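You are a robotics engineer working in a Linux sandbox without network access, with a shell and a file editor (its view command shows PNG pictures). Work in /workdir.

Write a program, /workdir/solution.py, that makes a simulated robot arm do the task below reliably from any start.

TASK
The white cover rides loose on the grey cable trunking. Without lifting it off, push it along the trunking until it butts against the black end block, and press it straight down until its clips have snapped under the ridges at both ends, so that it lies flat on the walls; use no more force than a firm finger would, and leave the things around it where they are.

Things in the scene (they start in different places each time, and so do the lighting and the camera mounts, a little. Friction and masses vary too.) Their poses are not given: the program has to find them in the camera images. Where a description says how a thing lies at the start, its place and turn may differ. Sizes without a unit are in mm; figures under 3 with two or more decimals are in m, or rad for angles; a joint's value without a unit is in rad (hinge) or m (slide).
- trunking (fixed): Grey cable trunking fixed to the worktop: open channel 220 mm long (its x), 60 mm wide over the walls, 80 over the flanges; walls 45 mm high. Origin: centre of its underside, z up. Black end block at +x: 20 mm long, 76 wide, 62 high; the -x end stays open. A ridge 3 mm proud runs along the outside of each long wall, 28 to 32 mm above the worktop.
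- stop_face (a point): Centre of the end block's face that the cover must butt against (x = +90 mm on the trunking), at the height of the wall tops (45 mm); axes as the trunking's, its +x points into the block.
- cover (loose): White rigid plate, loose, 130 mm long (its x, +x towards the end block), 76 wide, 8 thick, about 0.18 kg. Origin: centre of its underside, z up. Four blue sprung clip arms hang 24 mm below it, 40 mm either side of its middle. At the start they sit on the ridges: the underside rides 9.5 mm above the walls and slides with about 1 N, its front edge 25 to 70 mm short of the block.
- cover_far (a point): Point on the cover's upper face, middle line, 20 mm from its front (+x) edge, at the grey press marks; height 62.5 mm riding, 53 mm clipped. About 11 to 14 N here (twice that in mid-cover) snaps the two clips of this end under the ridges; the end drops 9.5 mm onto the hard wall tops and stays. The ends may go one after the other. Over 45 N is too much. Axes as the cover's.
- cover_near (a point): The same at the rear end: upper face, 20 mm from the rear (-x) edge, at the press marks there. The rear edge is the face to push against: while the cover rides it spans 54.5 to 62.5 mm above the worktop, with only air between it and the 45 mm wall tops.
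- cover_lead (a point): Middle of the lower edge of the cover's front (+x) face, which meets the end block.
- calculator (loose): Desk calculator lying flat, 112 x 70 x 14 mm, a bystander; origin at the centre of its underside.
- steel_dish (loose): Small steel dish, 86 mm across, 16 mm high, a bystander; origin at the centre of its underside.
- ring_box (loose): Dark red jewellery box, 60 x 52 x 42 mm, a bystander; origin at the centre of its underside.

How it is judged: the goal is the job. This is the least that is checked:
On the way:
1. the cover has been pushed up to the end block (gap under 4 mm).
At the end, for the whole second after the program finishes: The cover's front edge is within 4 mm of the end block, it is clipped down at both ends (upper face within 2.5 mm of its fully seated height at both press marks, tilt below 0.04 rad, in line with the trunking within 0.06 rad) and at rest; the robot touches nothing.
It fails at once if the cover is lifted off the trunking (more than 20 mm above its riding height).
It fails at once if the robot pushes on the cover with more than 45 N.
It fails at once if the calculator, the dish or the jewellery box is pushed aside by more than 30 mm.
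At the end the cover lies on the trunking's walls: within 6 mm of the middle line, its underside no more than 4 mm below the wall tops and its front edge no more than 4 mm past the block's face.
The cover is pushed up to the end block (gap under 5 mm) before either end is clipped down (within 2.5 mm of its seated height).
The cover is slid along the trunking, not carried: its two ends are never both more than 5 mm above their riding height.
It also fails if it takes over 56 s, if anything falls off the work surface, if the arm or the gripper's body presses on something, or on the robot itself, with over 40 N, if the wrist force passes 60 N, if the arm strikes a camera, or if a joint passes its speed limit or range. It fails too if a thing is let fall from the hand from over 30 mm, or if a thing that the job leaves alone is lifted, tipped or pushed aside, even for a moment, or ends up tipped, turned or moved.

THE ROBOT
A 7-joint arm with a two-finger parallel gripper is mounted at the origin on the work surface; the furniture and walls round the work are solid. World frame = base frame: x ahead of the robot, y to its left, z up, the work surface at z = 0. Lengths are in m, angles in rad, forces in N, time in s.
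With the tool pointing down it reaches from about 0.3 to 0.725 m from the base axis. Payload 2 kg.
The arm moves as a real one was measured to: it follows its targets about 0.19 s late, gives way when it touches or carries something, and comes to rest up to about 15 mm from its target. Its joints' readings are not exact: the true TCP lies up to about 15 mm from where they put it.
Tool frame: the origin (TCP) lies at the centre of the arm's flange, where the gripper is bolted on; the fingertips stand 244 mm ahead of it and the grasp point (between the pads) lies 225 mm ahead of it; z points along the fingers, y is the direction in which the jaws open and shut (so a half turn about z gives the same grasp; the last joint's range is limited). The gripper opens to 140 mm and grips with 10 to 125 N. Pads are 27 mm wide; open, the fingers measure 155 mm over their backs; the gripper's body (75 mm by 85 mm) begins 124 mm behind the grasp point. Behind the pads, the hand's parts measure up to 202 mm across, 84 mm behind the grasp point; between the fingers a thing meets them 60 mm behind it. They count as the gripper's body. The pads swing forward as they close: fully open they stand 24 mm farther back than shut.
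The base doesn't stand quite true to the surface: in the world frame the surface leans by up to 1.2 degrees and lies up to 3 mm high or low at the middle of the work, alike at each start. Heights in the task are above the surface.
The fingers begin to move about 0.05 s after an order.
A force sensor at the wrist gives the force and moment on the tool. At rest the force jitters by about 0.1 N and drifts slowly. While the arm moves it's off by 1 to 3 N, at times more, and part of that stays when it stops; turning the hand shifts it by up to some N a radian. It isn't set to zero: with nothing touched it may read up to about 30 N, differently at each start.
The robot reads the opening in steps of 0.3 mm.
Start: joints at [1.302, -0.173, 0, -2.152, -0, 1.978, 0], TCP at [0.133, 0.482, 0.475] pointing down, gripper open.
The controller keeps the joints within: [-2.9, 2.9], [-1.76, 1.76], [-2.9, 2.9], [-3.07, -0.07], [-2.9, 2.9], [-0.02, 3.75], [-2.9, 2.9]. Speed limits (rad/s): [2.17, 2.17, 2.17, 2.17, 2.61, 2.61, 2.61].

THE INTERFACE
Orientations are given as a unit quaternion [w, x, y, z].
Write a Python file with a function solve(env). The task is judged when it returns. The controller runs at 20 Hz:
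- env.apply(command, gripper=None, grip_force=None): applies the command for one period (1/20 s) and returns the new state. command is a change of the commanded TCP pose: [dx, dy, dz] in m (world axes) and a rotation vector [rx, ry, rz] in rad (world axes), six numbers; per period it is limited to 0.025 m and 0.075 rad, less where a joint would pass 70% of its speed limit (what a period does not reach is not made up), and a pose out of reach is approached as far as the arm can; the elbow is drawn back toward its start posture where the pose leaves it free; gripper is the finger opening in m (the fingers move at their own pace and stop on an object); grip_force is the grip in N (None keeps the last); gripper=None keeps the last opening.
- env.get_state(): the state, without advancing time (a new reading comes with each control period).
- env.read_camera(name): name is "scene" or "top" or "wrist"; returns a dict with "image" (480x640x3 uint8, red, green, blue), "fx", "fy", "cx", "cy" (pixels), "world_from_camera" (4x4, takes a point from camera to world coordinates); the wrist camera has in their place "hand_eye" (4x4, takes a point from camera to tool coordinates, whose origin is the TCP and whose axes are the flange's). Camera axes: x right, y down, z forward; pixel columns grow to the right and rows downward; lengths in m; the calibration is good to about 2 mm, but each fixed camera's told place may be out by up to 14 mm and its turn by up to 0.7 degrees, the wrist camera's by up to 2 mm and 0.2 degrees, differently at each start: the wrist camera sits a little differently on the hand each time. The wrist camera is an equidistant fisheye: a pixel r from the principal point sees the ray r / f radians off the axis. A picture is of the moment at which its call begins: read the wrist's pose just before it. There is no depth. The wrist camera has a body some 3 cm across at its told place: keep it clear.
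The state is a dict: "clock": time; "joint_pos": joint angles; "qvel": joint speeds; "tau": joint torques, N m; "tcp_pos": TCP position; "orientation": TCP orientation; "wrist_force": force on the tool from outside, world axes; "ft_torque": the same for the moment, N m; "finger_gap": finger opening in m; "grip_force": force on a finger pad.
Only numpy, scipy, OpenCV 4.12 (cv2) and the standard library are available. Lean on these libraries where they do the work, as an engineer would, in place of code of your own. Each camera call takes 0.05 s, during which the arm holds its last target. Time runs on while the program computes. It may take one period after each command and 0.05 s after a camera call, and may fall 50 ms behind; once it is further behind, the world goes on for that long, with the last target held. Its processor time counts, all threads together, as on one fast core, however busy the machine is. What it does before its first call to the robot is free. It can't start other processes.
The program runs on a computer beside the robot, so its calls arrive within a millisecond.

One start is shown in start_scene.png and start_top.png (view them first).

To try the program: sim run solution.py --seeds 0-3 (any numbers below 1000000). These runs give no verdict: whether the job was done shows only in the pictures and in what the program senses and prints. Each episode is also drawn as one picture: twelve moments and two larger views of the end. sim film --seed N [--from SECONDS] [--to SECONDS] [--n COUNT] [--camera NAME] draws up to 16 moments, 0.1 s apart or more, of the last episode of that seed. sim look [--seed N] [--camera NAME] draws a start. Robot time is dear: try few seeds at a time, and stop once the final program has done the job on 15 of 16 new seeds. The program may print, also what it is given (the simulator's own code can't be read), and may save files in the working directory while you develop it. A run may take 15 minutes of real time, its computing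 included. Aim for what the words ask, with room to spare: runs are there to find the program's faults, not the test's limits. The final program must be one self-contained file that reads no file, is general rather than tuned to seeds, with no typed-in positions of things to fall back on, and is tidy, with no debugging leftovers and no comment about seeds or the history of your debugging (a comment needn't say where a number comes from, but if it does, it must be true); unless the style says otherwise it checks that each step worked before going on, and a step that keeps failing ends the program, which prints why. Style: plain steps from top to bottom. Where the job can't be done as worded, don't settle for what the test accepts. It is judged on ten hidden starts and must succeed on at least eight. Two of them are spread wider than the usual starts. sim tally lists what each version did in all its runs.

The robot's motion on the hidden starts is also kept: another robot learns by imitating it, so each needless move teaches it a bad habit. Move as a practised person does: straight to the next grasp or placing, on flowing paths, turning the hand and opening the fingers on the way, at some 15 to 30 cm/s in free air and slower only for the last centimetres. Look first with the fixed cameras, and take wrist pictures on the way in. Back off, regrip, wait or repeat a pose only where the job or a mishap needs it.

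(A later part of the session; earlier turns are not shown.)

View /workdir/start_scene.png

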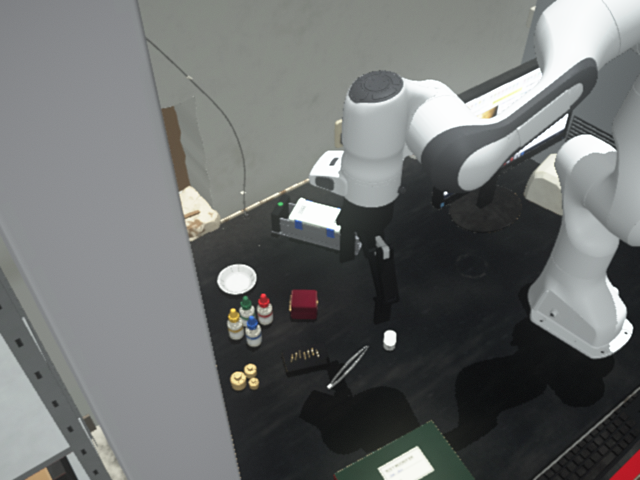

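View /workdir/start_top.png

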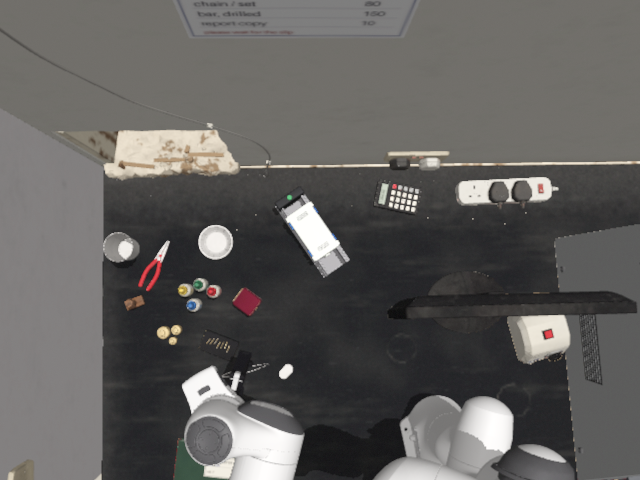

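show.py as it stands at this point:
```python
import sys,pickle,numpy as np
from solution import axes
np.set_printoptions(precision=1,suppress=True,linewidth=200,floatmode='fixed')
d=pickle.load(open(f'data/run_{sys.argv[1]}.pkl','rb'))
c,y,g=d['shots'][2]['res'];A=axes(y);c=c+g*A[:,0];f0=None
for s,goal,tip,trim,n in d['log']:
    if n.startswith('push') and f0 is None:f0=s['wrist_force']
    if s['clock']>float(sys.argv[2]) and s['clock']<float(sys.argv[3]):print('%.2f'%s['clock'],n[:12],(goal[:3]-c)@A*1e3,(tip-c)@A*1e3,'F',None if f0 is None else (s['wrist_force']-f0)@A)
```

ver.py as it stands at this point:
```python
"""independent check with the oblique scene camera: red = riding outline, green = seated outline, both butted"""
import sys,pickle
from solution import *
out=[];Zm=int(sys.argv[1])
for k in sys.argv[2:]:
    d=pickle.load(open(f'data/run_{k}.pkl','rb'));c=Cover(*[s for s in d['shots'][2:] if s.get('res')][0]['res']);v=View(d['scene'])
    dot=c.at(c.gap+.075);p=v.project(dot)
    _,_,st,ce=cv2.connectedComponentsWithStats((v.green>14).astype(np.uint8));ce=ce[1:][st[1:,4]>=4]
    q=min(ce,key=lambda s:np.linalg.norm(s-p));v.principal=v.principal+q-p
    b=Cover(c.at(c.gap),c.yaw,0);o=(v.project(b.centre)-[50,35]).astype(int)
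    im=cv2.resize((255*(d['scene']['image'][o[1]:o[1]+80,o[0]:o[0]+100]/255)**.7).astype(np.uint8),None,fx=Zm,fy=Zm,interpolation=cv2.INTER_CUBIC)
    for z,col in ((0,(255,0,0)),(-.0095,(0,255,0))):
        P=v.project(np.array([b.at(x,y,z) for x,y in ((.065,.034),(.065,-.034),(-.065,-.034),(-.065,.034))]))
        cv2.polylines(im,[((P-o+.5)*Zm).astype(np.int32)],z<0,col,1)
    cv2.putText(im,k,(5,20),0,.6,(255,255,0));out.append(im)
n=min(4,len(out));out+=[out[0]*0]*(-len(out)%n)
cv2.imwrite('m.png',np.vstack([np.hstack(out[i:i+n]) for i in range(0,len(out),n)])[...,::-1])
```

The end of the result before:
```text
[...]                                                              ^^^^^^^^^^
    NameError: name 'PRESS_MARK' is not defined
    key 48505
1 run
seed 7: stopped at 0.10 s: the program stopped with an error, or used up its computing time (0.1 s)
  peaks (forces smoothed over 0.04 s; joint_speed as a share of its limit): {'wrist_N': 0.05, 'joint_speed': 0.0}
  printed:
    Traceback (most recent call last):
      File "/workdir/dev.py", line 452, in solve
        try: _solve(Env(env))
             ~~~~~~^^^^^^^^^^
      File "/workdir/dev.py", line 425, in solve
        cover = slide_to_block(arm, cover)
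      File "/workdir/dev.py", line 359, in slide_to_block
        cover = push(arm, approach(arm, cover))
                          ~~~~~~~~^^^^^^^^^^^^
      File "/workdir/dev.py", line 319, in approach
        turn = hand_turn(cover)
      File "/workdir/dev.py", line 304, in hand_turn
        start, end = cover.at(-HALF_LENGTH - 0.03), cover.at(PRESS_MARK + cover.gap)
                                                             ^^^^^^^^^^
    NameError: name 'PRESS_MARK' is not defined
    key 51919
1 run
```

```bash
cd /workdir; sed -i 's/PRESS_MARK/PRESS_SPOT/' solution.py; cat solution.py harness.txt > dev.py; sim run dev.py --seeds 2 | tee o.txt; grep -q Traceback o.txt || sim run dev.py --seeds 3,5,7
```

```text
seed 2: ran (18.4 s)
  peaks (forces smoothed over 0.04 s; joint_speed as a share of its limit): {'wrist_N': 40.17, 'joint_speed': 0.32}
  printed:
    look t=0.95 cpu=0.010 ([431.9, 432.7, 66.0], 11.1, 45.1)
    look t=1.40 cpu=0.008 ([431.3, 432.1, 62.9], 11.1, 46.0)
    look t=3.40 cpu=0.008 ([470.8, 440.6, 63.6], 11.5, 1.4)
    press riding-top 3.2 drop 20.3 snapF 2.5 maxF 23.8 riding 66.1
    press riding-top 0.0 drop 0.0 snapF 3.7 maxF 8.8 riding 66.1
    press riding-top 0.0 drop 0.0 snapF 7.6 maxF 11.2 riding 66.1
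    press riding-top 0.0 drop 0.0 snapF 6.4 maxF 9.4 riding 66.1
    Stopped: the clips at the front end do not snap
    key 1476
seed 2 drawn, picture: /workdir/pics/film_14_2.png
1 run
seed 3: ran (12.0 s)
  peaks (forces smoothed over 0.04 s; joint_speed as a share of its limit): {'wrist_N': 40.02, 'joint_speed': 0.41}
  printed:
    look t=0.95 cpu=0.008 ([399.7, 404.7, 67.7], 25.2, 68.7)
    look t=1.40 cpu=0.008 ([398.3, 404.0, 66.2], 25.4, 69.0)
    look t=3.65 cpu=0.004 ([455.4, 431.3, 66.6], 25.5, 1.0)
    press riding-top -10.3 drop 11.6 snapF 6.4 maxF 26.7 riding 55.9
    press riding-top 0.0 drop 11.5 snapF 4.6 maxF 23.1 riding 55.9
    look t=10.60 cpu=0.008 ([464.2, 436.0, 45.7], 19.7, -2.3)
    Done: both ends clipped down, 0.0 mm from the block.
    key 9101
seed 5: ran (12.55 s)
  peaks (forces smoothed over 0.04 s; joint_speed as a share of its limit): {'wrist_N': 33.58, 'joint_speed': 0.32}
  printed:
    look t=1.30 cpu=0.008 ([470.8, 295.2, 69.3], 16.5, 70.4)
    look t=1.75 cpu=0.008 ([470.5, 294.3, 67.6], 16.9, 70.5)
    look t=4.20 cpu=0.008 ([534.0, 314.6, 65.6], 16.9, 1.7)
    press riding-top -3.4 drop 8.4 snapF 7.0 maxF 23.9 riding 64.3
    press riding-top 0.0 drop 9.9 snapF 3.8 maxF 31.2 riding 64.3
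    look t=11.15 cpu=0.008 ([536.4, 310.6, 54.2], 16.5, 0.6)
    Done: both ends clipped down, 0.6 mm from the block.
    key 48505
seed 7: ran (15.6 s)
  peaks (forces smoothed over 0.04 s; joint_speed as a share of its limit): {'wrist_N': 45.82, 'joint_speed': 0.28}
  printed:
    look t=1.60 cpu=0.008 ([449.5, 217.0, 70.7], 23.4, 51.0)
    look t=2.05 cpu=0.008 ([448.7, 216.6, 68.7], 23.7, 51.5)
    look t=4.10 cpu=0.008 ([492.1, 236.0, 67.1], 23.5, 1.5)
    press riding-top -11.5 drop 0.0 snapF 3.8 maxF 25.8 riding 57.2
    press riding-top 0.0 drop 16.8 snapF 0.0 maxF 22.6 riding 57.2
    press riding-top 0.0 drop 15.6 snapF 0.2 maxF 22.7 riding 57.2
    look t=14.20 cpu=0.004 ([504.1, 229.5, 41.7], 20.8, 1.7)
    Done: both ends clipped down, 1.7 mm from the block.
    key 51919
seed 3 drawn, picture: /workdir/pics/film_17_3.png
seed 5 drawn, picture: /workdir/pics/film_17_5.png
seed 7 drawn, picture: /workdir/pics/film_17_7.png
3 run
```

```bash
cd /workdir; python3 show.py 1476 3.2 10.2; python3 show.py 51919 4 8.3;  python3 ver.py 5 1476 9101 48505 51919; python3 -c "
import cv2,numpy as np,pickle
D=[pickle.load(open(f'data/run_{k}.pkl','rb')) for k in (1476,9101,48505,51919)]
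f=lambda i:cv2.resize((255*(i/255)**.7).astype(np.uint8),(500,390),interpolation=cv2.INTER_CUBIC)[...,::-1]
cv2.imwrite('m.png',np.vstack([cv2.imread('m.png'),np.hstack([f(d['shots'][3]['shot']['image'][170:380,50:320]) for d in D]),np.hstack([f(d['shots'][-1]['shot']['image'][150:360,200:470]) for d in D])]))"; sim film --seed 2 --from 4.5 --to 7.5 --n 12 --camera wrist
```

View /workdir/m.png

```text
3.25 push/advance [-65.1   5.0 -16.0] [-77.2   5.6 -16.1] F [-5.1 -1.6  3.4]
3.30 push/advance [-63.6   5.0 -16.0] [-77.2   5.5 -16.1] F [-5.3 -1.5  3.4]
3.35 push/advance [-62.1   5.0 -16.0] [-77.1   5.4 -16.1] F [-5.7 -1.5  3.8]
3.40 push/advance [-60.6   5.0 -16.0] [-77.1   5.4 -16.1] F [-6.4 -1.1  3.6]
3.50 ease_off/adv [-64.5   5.0 -16.0] [-77.0   5.3 -16.1] F [-7.3 -1.0  4.1]
3.55 ease_off/adv [-68.4   5.0 -16.0] [-77.1   5.3 -16.2] F [-6.8 -1.3  4.4]
3.60 ease_off/adv [-72.3   5.0 -16.0] [-77.2   5.5 -16.2] F [-6.0 -1.8  4.4]
3.65 ease_off/adv [-76.2   5.0 -16.0] [-77.3   5.6 -16.3] F [-4.8 -2.3  3.9]
3.70 ease_off/adv [-80.1   5.0 -16.0] [-77.5   5.8 -16.3] F [-3.8 -2.4  3.7]
3.75 clip_down/gl [-83.5   4.8 -15.3] [-77.7   6.1 -16.3] F [-2.5 -1.9  3.6]
3.80 clip_down/gl [-85.8   4.4 -13.3] [-78.0   6.4 -16.3] F [-0.5 -1.4  2.7]
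3.85 clip_down/gl [-87.1   3.8 -10.3] [-78.3   6.7 -16.4] F [ 0.5 -0.7  1.7]
3.90 clip_down/gl [-87.4   3.0  -6.8] [-78.8   7.1 -16.5] F [ 0.5 -0.7  1.3]
3.95 clip_down/gl [-86.8   2.2  -2.9] [-79.3   7.6 -16.5] F [ 0.8 -0.6  1.0]
4.00 clip_down/gl [-85.3   1.3   0.9] [-79.6   8.0 -15.9] F [ 0.9 -0.3  0.6]
4.05 clip_down/gl [-82.8   0.6   4.3] [-79.4   8.5 -14.6] F [ 1.3 -1.6 -0.2]
4.10 clip_down/gl [-79.6   0.0   7.0] [-78.6   9.1 -12.4] F [ 0.4 -1.2  0.3]
4.15 clip_down/gl [-75.6  -0.4   8.8] [-77.3   9.5  -9.5] F [-2.7 -0.6  1.0]
4.20 clip_down/gl [-71.0  -0.6   9.7] [-77.3   8.9  -6.8] F [-3.1  0.4  0.5]
4.25 clip_down/gl [-66.1  -0.7   9.8] [-77.2   8.7  -4.2] F [-3.1  0.8  0.3]
4.30 clip_down/gl [-61.3  -0.6   9.4] [-77.0   8.3  -2.0] F [-3.6  0.9  0.3]
4.35 clip_down/gl [-56.7  -0.5   8.4] [-76.8   7.8  -0.2] F [-5.5  1.6  0.1]
4.40 clip_down/gl [-52.7  -0.3   7.2] [-76.6   7.3   1.0] F [-6.7  2.2  0.4]
4.45 clip_down/gl [-49.5  -0.2   5.8] [-76.4   6.9   1.9] F [-7.1  3.1  0.6]
4.50 clip_down/gl [-47.4  -0.0   4.3] [-76.3   6.6   2.9] F [-8.7  3.7  1.3]
4.55 clip_down/gl [-46.6   0.0   3.0] [-76.1   6.3   3.6] F [-9.4  2.9  1.5]
4.60 press/advanc [-46.6   0.0   1.8] [-76.0   6.1   4.0] F [-9.9  2.8  1.9]
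4.65 press/advanc [-46.6   0.0   0.5] [-76.0   6.0   3.8] F [-10.3   2.5   2.3]
4.70 press/advanc [-46.6   0.0  -0.8] [-76.0   5.9   3.2] F [-10.8   2.4   2.9]
4.75 press/advanc [-46.6   0.0  -2.0] [-75.9   5.9   2.4] F [-10.6   2.7   2.7]
4.80 press/advanc [-46.6   0.0  -3.3] [-76.1   5.7   1.3] F [-9.9  3.1  1.2]
4.85 press/advanc [-46.6   0.0  -4.5] [-76.2   5.5  -0.1] F [-9.8  3.7  0.8]
4.90 press/advanc [-46.6   0.0  -4.5] [-76.3   5.4  -1.4] F [-10.0   3.2   1.1]
4.95 press/advanc [-46.6   0.0  -4.5] [-76.3   5.4  -2.8] F [-10.3   3.5   0.7]
5.00 press/advanc [-46.6   0.0  -4.5] [-76.3   5.4  -4.0] F [-10.7   3.5  -0.1]
5.05 press/advanc [-46.6   0.0  -4.5] [-76.3   5.4  -5.0] F [-10.9   3.7   0.6]
5.10 press/advanc [-46.6   0.0  -4.5] [-76.3   5.4  -5.8] F [-10.3   2.8   0.2]
5.15 press/advanc [-46.6   0.0  -5.8] [-76.3   5.5  -6.4] F [-11.3   3.0   0.6]
5.20 press/advanc [-46.6   0.0  -7.0] [-76.3   5.5  -6.8] F [-11.0   3.3   0.6]
5.25 press/advanc [-46.6   0.0  -8.3] [-76.3   5.4  -7.2] F [-11.0   3.4   1.2]
5.30 press/advanc [-46.6   0.0  -9.5] [-76.4   5.4  -7.6] F [-11.2   3.6   0.8]
5.35 press/advanc [-46.6   0.0 -10.8] [-76.4   5.3  -8.1] F [-11.1   3.7   1.2]
5.40 press/advanc [-46.6   0.0 -12.0] [-76.4   5.2  -8.8] F [-11.3   4.2   1.3]
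5.45 press/advanc [-46.6   0.0 -13.3] [-76.4   5.1  -9.5] F [-11.1   3.6   1.2]
5.50 press/advanc [-46.6   0.0 -14.5] [-76.4   5.1 -10.4] F [-12.0   3.6   1.9]
5.55 press/advanc [-46.6   0.0 -15.8] [-76.4   4.9 -11.2] F [-12.0   3.2   3.3]
5.60 press/advanc [-46.6   0.0 -17.0] [-76.4   4.8 -11.8] F [-12.1   3.4   3.6]
5.65 press/advanc [-46.6   0.0 -18.3] [-76.4   4.3 -12.5] F [-11.9   2.6   2.8]
5.70 press/advanc [-46.6   0.0 -19.5] [-76.4   3.6 -13.3] F [-11.8   2.1   3.5]
5.75 press/advanc [-46.6   0.0 -20.8] [-76.5   2.9 -14.3] F [-11.3   1.9   2.6]
5.80 press/advanc [-46.6   0.0 -22.0] [-76.4   2.3 -15.3] F [-12.2   2.9   7.6]
5.85 press/advanc [-46.6   0.0 -22.0] [-76.2   2.6 -15.3] F [-14.8   0.4   7.7]
5.90 press/advanc [-46.6   0.0 -25.0] [-76.2   2.6 -15.3] F [-14.1   0.9   7.9]
5.95 press/advanc [-46.6   0.0 -28.0] [-76.2   2.6 -15.4] F [-14.4   1.1   8.0]
6.00 press/advanc [-46.6   0.0 -31.0] [-76.3   2.6 -15.4] F [-14.0   1.0   9.1]
6.05 press/advanc [-46.6   0.0 -34.0] [-76.3   2.6 -15.6] F [-14.2   1.6  10.4]
6.10 press/advanc [-46.6   0.0 -37.0] [-76.3   2.6 -15.8] F [-13.9   1.6  11.3]
6.15 press/advanc [-46.6   0.0 -40.0] [-76.3   2.7 -16.1] F [-14.4   1.5  13.2]
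6.20 press/advanc [-46.6   0.0 -43.0] [-76.3   2.8 -16.4] F [-14.5   0.9  15.1]
6.25 press/advanc [-46.6   0.0 -46.0] [-76.2   2.8 -16.6] F [-15.3   0.1  16.9]
6.30 press/advanc [-46.6   0.0 -49.0] [-76.2   2.8 -16.8] F [-15.3  -0.1  18.3]
6.35 press/advanc [-46.6   0.0 -52.0] [-76.2   2.9 -16.9] F [-15.9   0.2  20.1]
6.40 press/advanc [-46.6   0.0 -55.0] [-76.2   2.9 -17.1] F [-16.7  -0.6  21.6]
6.45 ease_off/adv [-46.6   0.0 -46.8] [-76.3   2.9 -17.5] F [-15.2   0.1  19.3]
6.50 ease_off/adv [-46.6   0.0 -38.6] [-76.5   2.6 -18.7] F [-15.0   0.2  16.7]
6.55 ease_off/adv [-46.6   0.0 -30.4] [-76.3   2.7 -19.7] F [-17.2  -0.8  19.6]
6.60 ease_off/adv [-46.6   0.0 -22.3] [-76.3   2.7 -19.5] F [-17.1  -0.7  11.9]
6.65 ease_off/adv [-46.6   0.0 -14.1] [-76.4   2.8 -19.2] F [-16.0  -0.1   8.5]
6.70 clip_down/gl [-45.8   0.0  -6.6] [-76.3   2.9 -18.7] F [-15.1   0.6   4.9]
6.75 clip_down/gl [-43.4   0.0  -0.6] [-76.3   3.0 -17.9] F [-14.0   0.9   1.3]
6.80 clip_down/gl [-39.8   0.0   4.3] [-76.2   2.9 -16.6] F [-13.7   0.8  -0.7]
6.85 clip_down/gl [-35.0   0.0   8.0] [-76.1   2.5 -14.7] F [-15.1   0.9  -1.8]
6.90 clip_down/gl [-29.3  -0.0  10.7] [-76.0   2.0 -12.4] F [-16.9   0.6  -1.3]
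6.95 clip_down/gl [-22.8  -0.0  12.5] [-75.7   1.5  -9.2] F [-18.0   0.7  -0.7]
7.00 clip_down/gl [-15.9   0.0  13.7] [-75.3   1.2  -5.2] F [-19.1  -0.0  -0.0]
7.05 clip_down/gl [-8.6  0.0 14.2] [-74.8   0.6  -0.7] F [-21.6   0.1   1.6]
7.10 clip_down/gl [-1.2 -0.0 14.3] [-74.0  -0.3   3.9] F [-23.6  -0.4   3.4]
7.15 clip_down/gl [ 6.1  0.0 14.0] [-73.1  -0.8   8.3] F [-24.2  -1.1   5.0]
7.20 clip_down/gl [13.2  0.0 13.4] [-72.1  -1.2  12.3] F [-27.5  -1.3   5.7]
7.25 clip_down/gl [19.7  0.0 12.5] [-70.9  -1.5  15.7] F [-30.0  -1.5   7.5]
7.30 clip_down/gl [25.5  0.0 11.4] [-69.7  -1.4  18.6] F [-30.8  -1.2   9.2]
7.35 clip_down/gl [30.4  0.0 10.2] [-68.6  -1.1  21.0] F [-34.0  -0.5   9.6]
7.40 clip_down/gl [34.2  0.0  8.9] [-67.8  -0.9  22.8] F [-34.9  -1.2  11.0]
7.45 clip_down/gl [36.6 -0.0  7.5] [-67.2  -0.7  23.9] F [-36.2  -1.9  12.2]
7.50 clip_down/gl [37.4 -0.0  6.2] [-66.9  -0.5  24.4] F [-36.8  -1.3  12.5]
7.55 press/advanc [37.4 -0.0  5.0] [-66.9  -0.6  24.2] F [-36.8  -1.3  13.0]
7.60 press/advanc [37.4 -0.0  3.7] [-67.2  -0.7  23.6] F [-36.8  -0.9  13.1]
7.65 press/advanc [37.4 -0.0  2.5] [-67.4  -0.1  22.5] F [-37.5  -0.9  12.9]
7.70 press/advanc [37.4 -0.0  1.2] [-67.9   0.2  20.9] F [-37.0  -0.3  12.1]
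7.75 press/advanc [37.4 -0.0 -0.0] [-68.5   0.3  19.1] F [-37.2  -0.6  11.6]
7.80 press/advanc [37.4 -0.0 -1.3] [-69.1   0.4  17.3] F [-37.8  -0.4  12.4]
7.85 press/advanc [37.4 -0.0 -2.5] [-69.6   0.5  15.4] F [-38.3  -1.1  11.5]
7.90 press/advanc [37.4 -0.0 -3.8] [-70.2   0.5  13.5] F [-38.7  -1.2  11.3]
7.95 press/advanc [37.4 -0.0 -5.0] [-70.7   0.6  11.6] F [-38.1  -0.9  11.0]
8.00 press/advanc [37.4 -0.0 -6.3] [-71.2   0.6   9.8] F [-37.0  -0.6  11.0]
8.05 press/advanc [37.4 -0.0 -7.5] [-71.6   0.6   8.0] F [-36.6   0.5   8.9]
8.10 press/advanc [37.4 -0.0 -8.8] [-72.1   0.7   6.0] F [-35.9   0.0   9.5]
8.15 press/advanc [ 37.4  -0.0 -10.0] [-72.5   0.8   4.0] F [-36.4  -0.1   9.0]
8.20 press/advanc [ 37.4  -0.0 -11.3] [-72.8   1.1   2.3] F [-36.8   0.1   9.7]
8.25 press/advanc [ 37.4  -0.0 -12.5] [-73.2   1.3   0.6] F [-36.2   0.9   6.9]
8.30 press/advanc [ 37.4  -0.0 -12.5] [-73.5   1.2  -1.2] F [-36.2   1.4   6.4]
8.35 press/advanc [ 37.4  -0.0 -12.5] [-73.8   1.3  -3.0] F [-35.8   1.1   5.8]
8.40 press/advanc [ 37.4  -0.0 -12.5] [-74.1   1.3  -4.9] F [-35.4   0.8   5.1]
8.45 press/advanc [ 37.4  -0.0 -12.5] [-74.3   1.4  -6.6] F [-35.1  -0.2   4.1]
8.50 press/advanc [ 37.4  -0.0 -12.5] [-74.5   1.4  -8.1] F [-35.5  -0.1   3.7]
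8.55 press/advanc [ 37.4  -0.0 -12.5] [-74.6   1.5  -9.5] F [-35.5   0.6   3.2]
8.60 press/advanc [ 37.4  -0.0 -12.5] [-74.7   1.5 -10.6] F [-35.8  -0.1   3.4]
8.65 press/advanc [ 37.4  -0.0 -12.5] [-74.7   1.5 -11.4] F [-36.6  -0.5   3.6]
8.70 press/advanc [ 37.4  -0.0 -13.8] [-74.8   1.6 -11.9] F [-36.5  -0.5   4.6]
8.75 press/advanc [ 37.4  -0.0 -15.0] [-74.7   1.6 -12.1] F [-37.1  -0.8   4.9]
8.80 press/advanc [ 37.4  -0.0 -16.3] [-74.8   1.6 -12.1] F [-37.1  -1.0   4.9]
8.85 press/advanc [ 37.4  -0.0 -17.5] [-74.8   1.6 -12.1] F [-36.9  -0.8   5.3]
8.90 press/advanc [ 37.4  -0.0 -18.8] [-74.8   1.6 -12.3] F [-36.5  -0.8   5.4]
8.95 press/advanc [ 37.4  -0.0 -20.0] [-74.8   1.6 -12.5] F [-36.7  -0.8   5.5]
9.00 press/advanc [ 37.4  -0.0 -21.3] [-74.9   1.7 -12.9] F [-36.7  -0.7   6.0]
9.05 press/advanc [ 37.4  -0.0 -22.5] [-74.9   1.7 -13.4] F [-36.5  -1.2   6.5]
9.10 press/advanc [ 37.4  -0.0 -23.8] [-75.0   1.8 -14.0] F [-36.6  -0.9   6.9]
9.15 press/advanc [ 37.4  -0.0 -25.0] [-75.0   1.8 -14.6] F [-36.4  -1.6   7.1]
9.20 press/advanc [ 37.4  -0.0 -26.3] [-75.0   1.9 -15.1] F [-36.4  -0.9   7.2]
9.25 press/advanc [ 37.4  -0.0 -27.5] [-75.4   1.7 -16.2] F [-33.8   0.5   2.4]
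9.30 press/advanc [ 37.4  -0.0 -27.5] [-75.4   1.7 -18.0] F [-34.2   0.6   1.2]
9.35 press/advanc [ 37.4  -0.0 -27.5] [-75.5   1.7 -20.4] F [-33.7   1.2   1.0]
9.40 press/advanc [ 37.4  -0.0 -27.5] [-75.2   2.4 -22.4] F [-34.1   0.4  14.9]
9.45 ease_off/adv [ 37.4  -0.0 -25.9] [-75.2   2.5 -22.2] F [-37.7  -0.9   5.7]
9.50 ease_off/adv [ 37.4  -0.0 -24.3] [-75.2   2.5 -22.2] F [-37.2  -1.0   6.3]
9.55 ease_off/adv [ 37.4  -0.0 -22.6] [-75.2   2.5 -22.2] F [-37.4  -0.9   6.6]
9.60 ease_off/adv [ 37.4  -0.0 -21.0] [-75.2   2.5 -22.2] F [-37.3  -1.2   6.5]
9.65 ease_off/adv [ 37.4  -0.0 -19.4] [-75.2   2.5 -22.2] F [-37.7  -1.4   6.1]
9.70 clip_down/gl [ 37.4  -0.0 -17.1] [-75.1   2.6 -22.1] F [-37.8  -1.4   5.7]
9.75 clip_down/gl [ 37.4  -0.0 -13.7] [-75.1   2.6 -22.1] F [-38.1  -1.7   5.4]
9.80 clip_down/gl [37.4 -0.0 -9.6] [-75.1   2.6 -22.0] F [-38.2  -1.9   4.0]
9.85 clip_down/gl [37.4  0.0 -5.0] [-75.1   2.7 -22.0] F [-38.4  -2.0   2.2]
9.90 clip_down/gl [37.4  0.0 -0.3] [-75.0   2.9 -21.8] F [-38.9  -1.8   0.4]
9.95 clip_down/gl [37.4 -0.0  4.2] [-75.0   3.1 -21.6] F [-38.7  -2.4  -1.9]
10.00 clip_down/gl [37.4  0.0  8.2] [-75.0   3.1 -21.3] F [-39.1  -2.2  -2.4]
10.05 clip_down/gl [37.4  0.0 11.2] [-75.0   3.2 -20.4] F [-38.8  -2.1  -2.7]
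10.10 clip_down/gl [37.4  0.0 13.2] [-75.0   3.4 -18.9] F [-38.5  -2.7  -5.0]
10.15 clip_down/gl [37.4  0.0 14.1] [-74.8   3.6 -17.0] F [-38.6  -2.6  -2.0]
4.05 push/advance [-62.1   5.0 -16.0] [-76.2   3.0 -17.7] F [-6.1  0.4  4.7]
4.10 push/advance [-60.6   5.0 -16.0] [-76.2   3.0 -17.7] F [-6.7  0.3  4.3]
4.20 ease_off/adv [-64.3   5.0 -16.0] [-76.1   3.0 -17.7] F [-7.5  0.1  4.7]
4.25 ease_off/adv [-68.0   5.0 -16.0] [-76.1   3.0 -17.7] F [-7.2  0.2  4.6]
4.30 ease_off/adv [-71.7   5.0 -16.0] [-76.2   3.0 -17.7] F [-6.7 -0.1  4.5]
4.35 ease_off/adv [-75.4   5.0 -16.0] [-76.3   3.1 -17.7] F [-5.4 -0.7  4.3]
4.40 ease_off/adv [-79.2   5.0 -16.0] [-76.4   3.2 -17.7] F [-4.8 -1.3  3.9]
4.45 clip_down/gl [-82.4   4.8 -15.3] [-76.5   3.4 -17.8] F [-3.1 -0.8  3.7]
4.50 clip_down/gl [-84.6   4.4 -13.3] [-76.8   3.7 -18.0] F [-1.2 -0.5  1.2]
4.55 clip_down/gl [-85.9   3.8 -10.3] [-77.2   4.4 -18.2] F [-0.0 -0.0  1.1]
4.60 clip_down/gl [-86.2   3.0  -6.8] [-77.6   5.3 -18.4] F [-0.6  0.4  0.6]
4.65 clip_down/gl [-85.7   2.2  -2.9] [-78.2   6.2 -18.3] F [-0.6  0.5  0.3]
4.70 clip_down/gl [-84.2   1.3   0.9] [-78.4   7.0 -17.6] F [-0.6  0.0  0.7]
4.75 clip_down/gl [-81.9   0.6   4.3] [-78.1   7.6 -16.1] F [-0.8  0.5  0.2]
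4.80 clip_down/gl [-78.7   0.0   7.0] [-77.1   7.7 -13.7] F [-1.3  0.8  1.5]
4.85 clip_down/gl [-74.7  -0.4   8.8] [-76.3   7.2 -10.6] F [-2.8  1.2 -0.1]
4.90 clip_down/gl [-70.1  -0.6   9.7] [-76.4   6.3  -7.6] F [-3.5  1.0  0.1]
4.95 clip_down/gl [-65.3  -0.7   9.8] [-76.3   5.9  -5.0] F [-3.2  1.3  0.3]
5.00 clip_down/gl [-60.4  -0.6   9.4] [-76.1   5.7  -2.7] F [-4.1  2.0  1.1]
5.05 clip_down/gl [-55.8  -0.5   8.4] [-75.9   5.5  -1.0] F [-5.5  2.4  0.5]
5.10 clip_down/gl [-51.8  -0.3   7.2] [-75.7   5.4   0.1] F [-6.1  3.0  0.5]
5.15 clip_down/gl [-48.6  -0.2   5.8] [-75.5   5.3   1.2] F [-7.4  2.1  0.4]
5.20 clip_down/gl [-46.4  -0.0   4.3] [-75.3   5.1   1.9] F [-8.8  2.8  1.0]
5.25 clip_down/gl [-45.7   0.0   3.0] [-75.2   4.8   2.3] F [-9.6  2.4  1.8]
5.30 press/advanc [-45.7   0.0   1.8] [-75.1   4.5   2.2] F [-10.9   2.7   1.8]
5.35 press/advanc [-45.7   0.0   0.5] [-75.1   4.2   1.7] F [-11.2   2.5   2.0]
5.40 press/advanc [-45.7   0.0  -0.8] [-75.1   4.0   0.9] F [-10.9   2.9   2.7]
5.45 press/advanc [-45.7   0.0  -2.0] [-75.2   4.0  -0.3] F [-10.2   3.4   1.6]
5.50 press/advanc [-45.7   0.0  -3.3] [-75.3   4.0  -1.7] F [-10.3   3.5   1.3]
5.55 press/advanc [-45.7   0.0  -4.5] [-75.4   4.0  -3.1] F [-10.4   3.7   1.0]
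5.60 press/advanc [-45.7   0.0  -5.8] [-75.4   3.9  -4.6] F [-10.2   3.4   0.3]
5.65 press/advanc [-45.7   0.0  -7.0] [-75.5   3.9  -5.9] F [-10.5   2.9   0.7]
5.70 press/advanc [-45.7   0.0  -8.3] [-75.5   3.9  -7.2] F [-10.0   2.6   0.3]
5.75 press/advanc [-45.7   0.0  -9.5] [-75.6   3.8  -8.4] F [-10.4   3.3   1.5]
5.80 press/advanc [-45.7   0.0 -10.8] [-75.6   3.8  -9.5] F [-10.7   3.5   1.1]
5.85 press/advanc [-45.7   0.0 -12.0] [-75.6   3.8 -10.6] F [-10.9   3.3   2.0]
5.90 press/advanc [-45.7   0.0 -13.3] [-75.6   3.7 -11.5] F [-11.1   3.4   2.5]
5.95 press/advanc [-45.7   0.0 -14.5] [-75.5   3.6 -12.3] F [-12.4   3.3   4.2]
6.00 press/advanc [-45.7   0.0 -15.8] [-75.6   3.5 -12.8] F [-11.9   2.5   3.9]
6.05 press/advanc [-45.7   0.0 -17.0] [-75.6   3.2 -13.3] F [-11.3   2.6   3.2]
6.10 press/advanc [-45.7   0.0 -18.3] [-75.6   2.8 -13.8] F [-12.2   2.3   4.2]
6.15 press/advanc [-45.7   0.0 -19.5] [-75.7   2.4 -14.5] F [-11.4   2.5   4.0]
6.20 press/advanc [-45.7   0.0 -20.8] [-75.7   2.1 -15.2] F [-11.0   2.8   2.5]
6.25 press/advanc [-45.7   0.0 -22.0] [-75.8   1.7 -16.1] F [-10.6   2.4   2.1]
6.30 press/advanc [-45.7   0.0 -23.3] [-75.3   1.7 -16.7] F [-15.6   3.1  10.3]
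6.35 press/advanc [-45.7   0.0 -24.5] [-75.4   1.8 -16.7] F [-14.7   1.6   9.8]
6.40 press/advanc [-45.7   0.0 -27.5] [-75.4   1.8 -16.7] F [-14.5   2.3   9.8]
6.45 press/advanc [-45.7   0.0 -30.5] [-75.4   1.7 -16.8] F [-14.6   2.6  10.3]
6.50 press/advanc [-45.7   0.0 -33.5] [-75.5   1.8 -16.9] F [-14.5   2.3  11.6]
6.55 press/advanc [-45.7   0.0 -36.5] [-75.4   1.8 -17.1] F [-15.0   2.8  13.2]
6.60 press/advanc [-45.7   0.0 -39.5] [-75.4   1.9 -17.4] F [-15.9   2.5  16.0]
6.65 press/advanc [-45.7   0.0 -42.5] [-75.3   2.0 -17.7] F [-16.2   2.8  18.3]
6.70 press/advanc [-45.7   0.0 -45.5] [-75.3   2.0 -17.9] F [-17.3   2.9  20.0]
6.75 press/advanc [-45.7   0.0 -48.5] [-75.2   2.1 -18.0] F [-17.9   3.0  21.4]
6.80 press/advanc [-45.7   0.0 -51.5] [-75.3   2.1 -18.3] F [-18.2   3.4  12.5]
6.85 press/advanc [-45.7   0.0 -54.5] [-75.7   2.3 -19.9] F [-13.5   2.2  14.2]
6.90 press/advanc [-45.7   0.0 -54.5] [-75.7   2.7 -22.3] F [-14.7   4.2  15.1]
6.95 press/advanc [-45.7   0.0 -54.5] [-75.8   3.0 -25.1] F [-15.4   3.8  17.2]
7.00 ease_off/adv [-45.7   0.0 -48.0] [-75.7   2.9 -27.3] F [-17.9   3.7  21.0]
7.05 ease_off/adv [-45.7   0.0 -41.5] [-75.6   2.8 -28.5] F [-19.6   4.1  22.3]
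7.10 ease_off/adv [-45.7   0.0 -35.1] [-75.7   2.7 -28.4] F [-19.2   3.5  17.6]
7.15 ease_off/adv [-45.7   0.0 -28.6] [-75.7   2.7 -28.3] F [-19.2   3.2  15.4]
7.20 ease_off/adv [-45.7   0.0 -22.1] [-75.7   2.7 -28.1] F [-18.5   3.2  11.5]
7.25 clip_down/gl [-45.7   0.0 -16.4] [-75.7   2.8 -27.9] F [-17.7   2.4   7.9]
7.30 clip_down/gl [-45.7   0.0 -11.9] [-75.8   3.0 -27.7] F [-16.5   1.8   4.4]
7.35 clip_down/gl [-45.7   0.0  -8.7] [-75.8   3.3 -27.5] F [-15.5   1.5   0.5]
7.40 clip_down/gl [-45.7   0.0  -6.4] [-75.8   3.6 -27.3] F [-15.7   1.3  -1.4]
7.45 clip_down/gl [-45.7   0.0  -4.9] [-75.8   3.9 -27.0] F [-15.7   1.0  -2.5]
7.50 clip_down/gl [-45.7   0.0  -4.0] [-75.8   4.1 -26.6] F [-16.5   1.4  -1.0]
7.55 clip_down/gl [-45.7   0.0  -3.7] [-75.8   4.2 -25.7] F [-16.6   0.8  -2.4]
7.60 clip_down/gl [-45.7   0.0  -3.5] [-75.8   4.1 -24.9] F [-15.9   1.5  -0.9]
7.65 clip_down/gl [-45.7   0.0  -3.6] [-75.8   4.0 -23.9] F [-16.2   1.3  -1.6]
7.70 clip_down/gl [-45.7   0.0  -3.7] [-75.8   4.0 -22.8] F [-16.7   1.4  -0.7]
7.75 clip_down/gl [-45.7   0.0  -4.0] [-75.8   4.0 -21.9] F [-16.9   1.2  -1.0]
7.80 clip_down/gl [-45.7   0.0  -4.3] [-75.8   3.9 -21.0] F [-17.3   1.5   1.6]
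7.85 clip_down/gl [-45.7   0.0  -4.9] [-75.7   3.7 -19.7] F [-17.3   1.3   0.7]
7.90 clip_down/gl [-45.7   0.0  -5.6] [-75.7   3.7 -18.6] F [-18.1   1.4   1.0]
7.95 clip_down/gl [-45.7   0.0  -6.4] [-75.7   3.7 -17.7] F [-18.4   1.2   0.9]
8.00 clip_down/gl [-45.7   0.0  -7.4] [-75.7   3.7 -17.3] F [-18.5   0.9   1.0]
8.05 clip_down/gl [-45.7   0.0  -8.5] [-75.7   3.8 -17.2] F [-18.2   0.9   0.7]
8.10 press/advanc [-45.7   0.0  -9.8] [-75.7   3.8 -17.2] F [-18.0   0.9   0.4]
8.15 press/advanc [-45.7   0.0 -11.0] [-75.7   3.8 -17.2] F [-18.1   1.0   0.2]
8.20 press/advanc [-45.7   0.0 -12.3] [-75.7   3.8 -17.2] F [-18.0   0.9   0.4]
8.25 press/advanc [-45.7   0.0 -13.5] [-75.7   3.8 -17.2] F [-18.1   0.8   0.3]
picture: /workdir/pics/part_0_2.png
```

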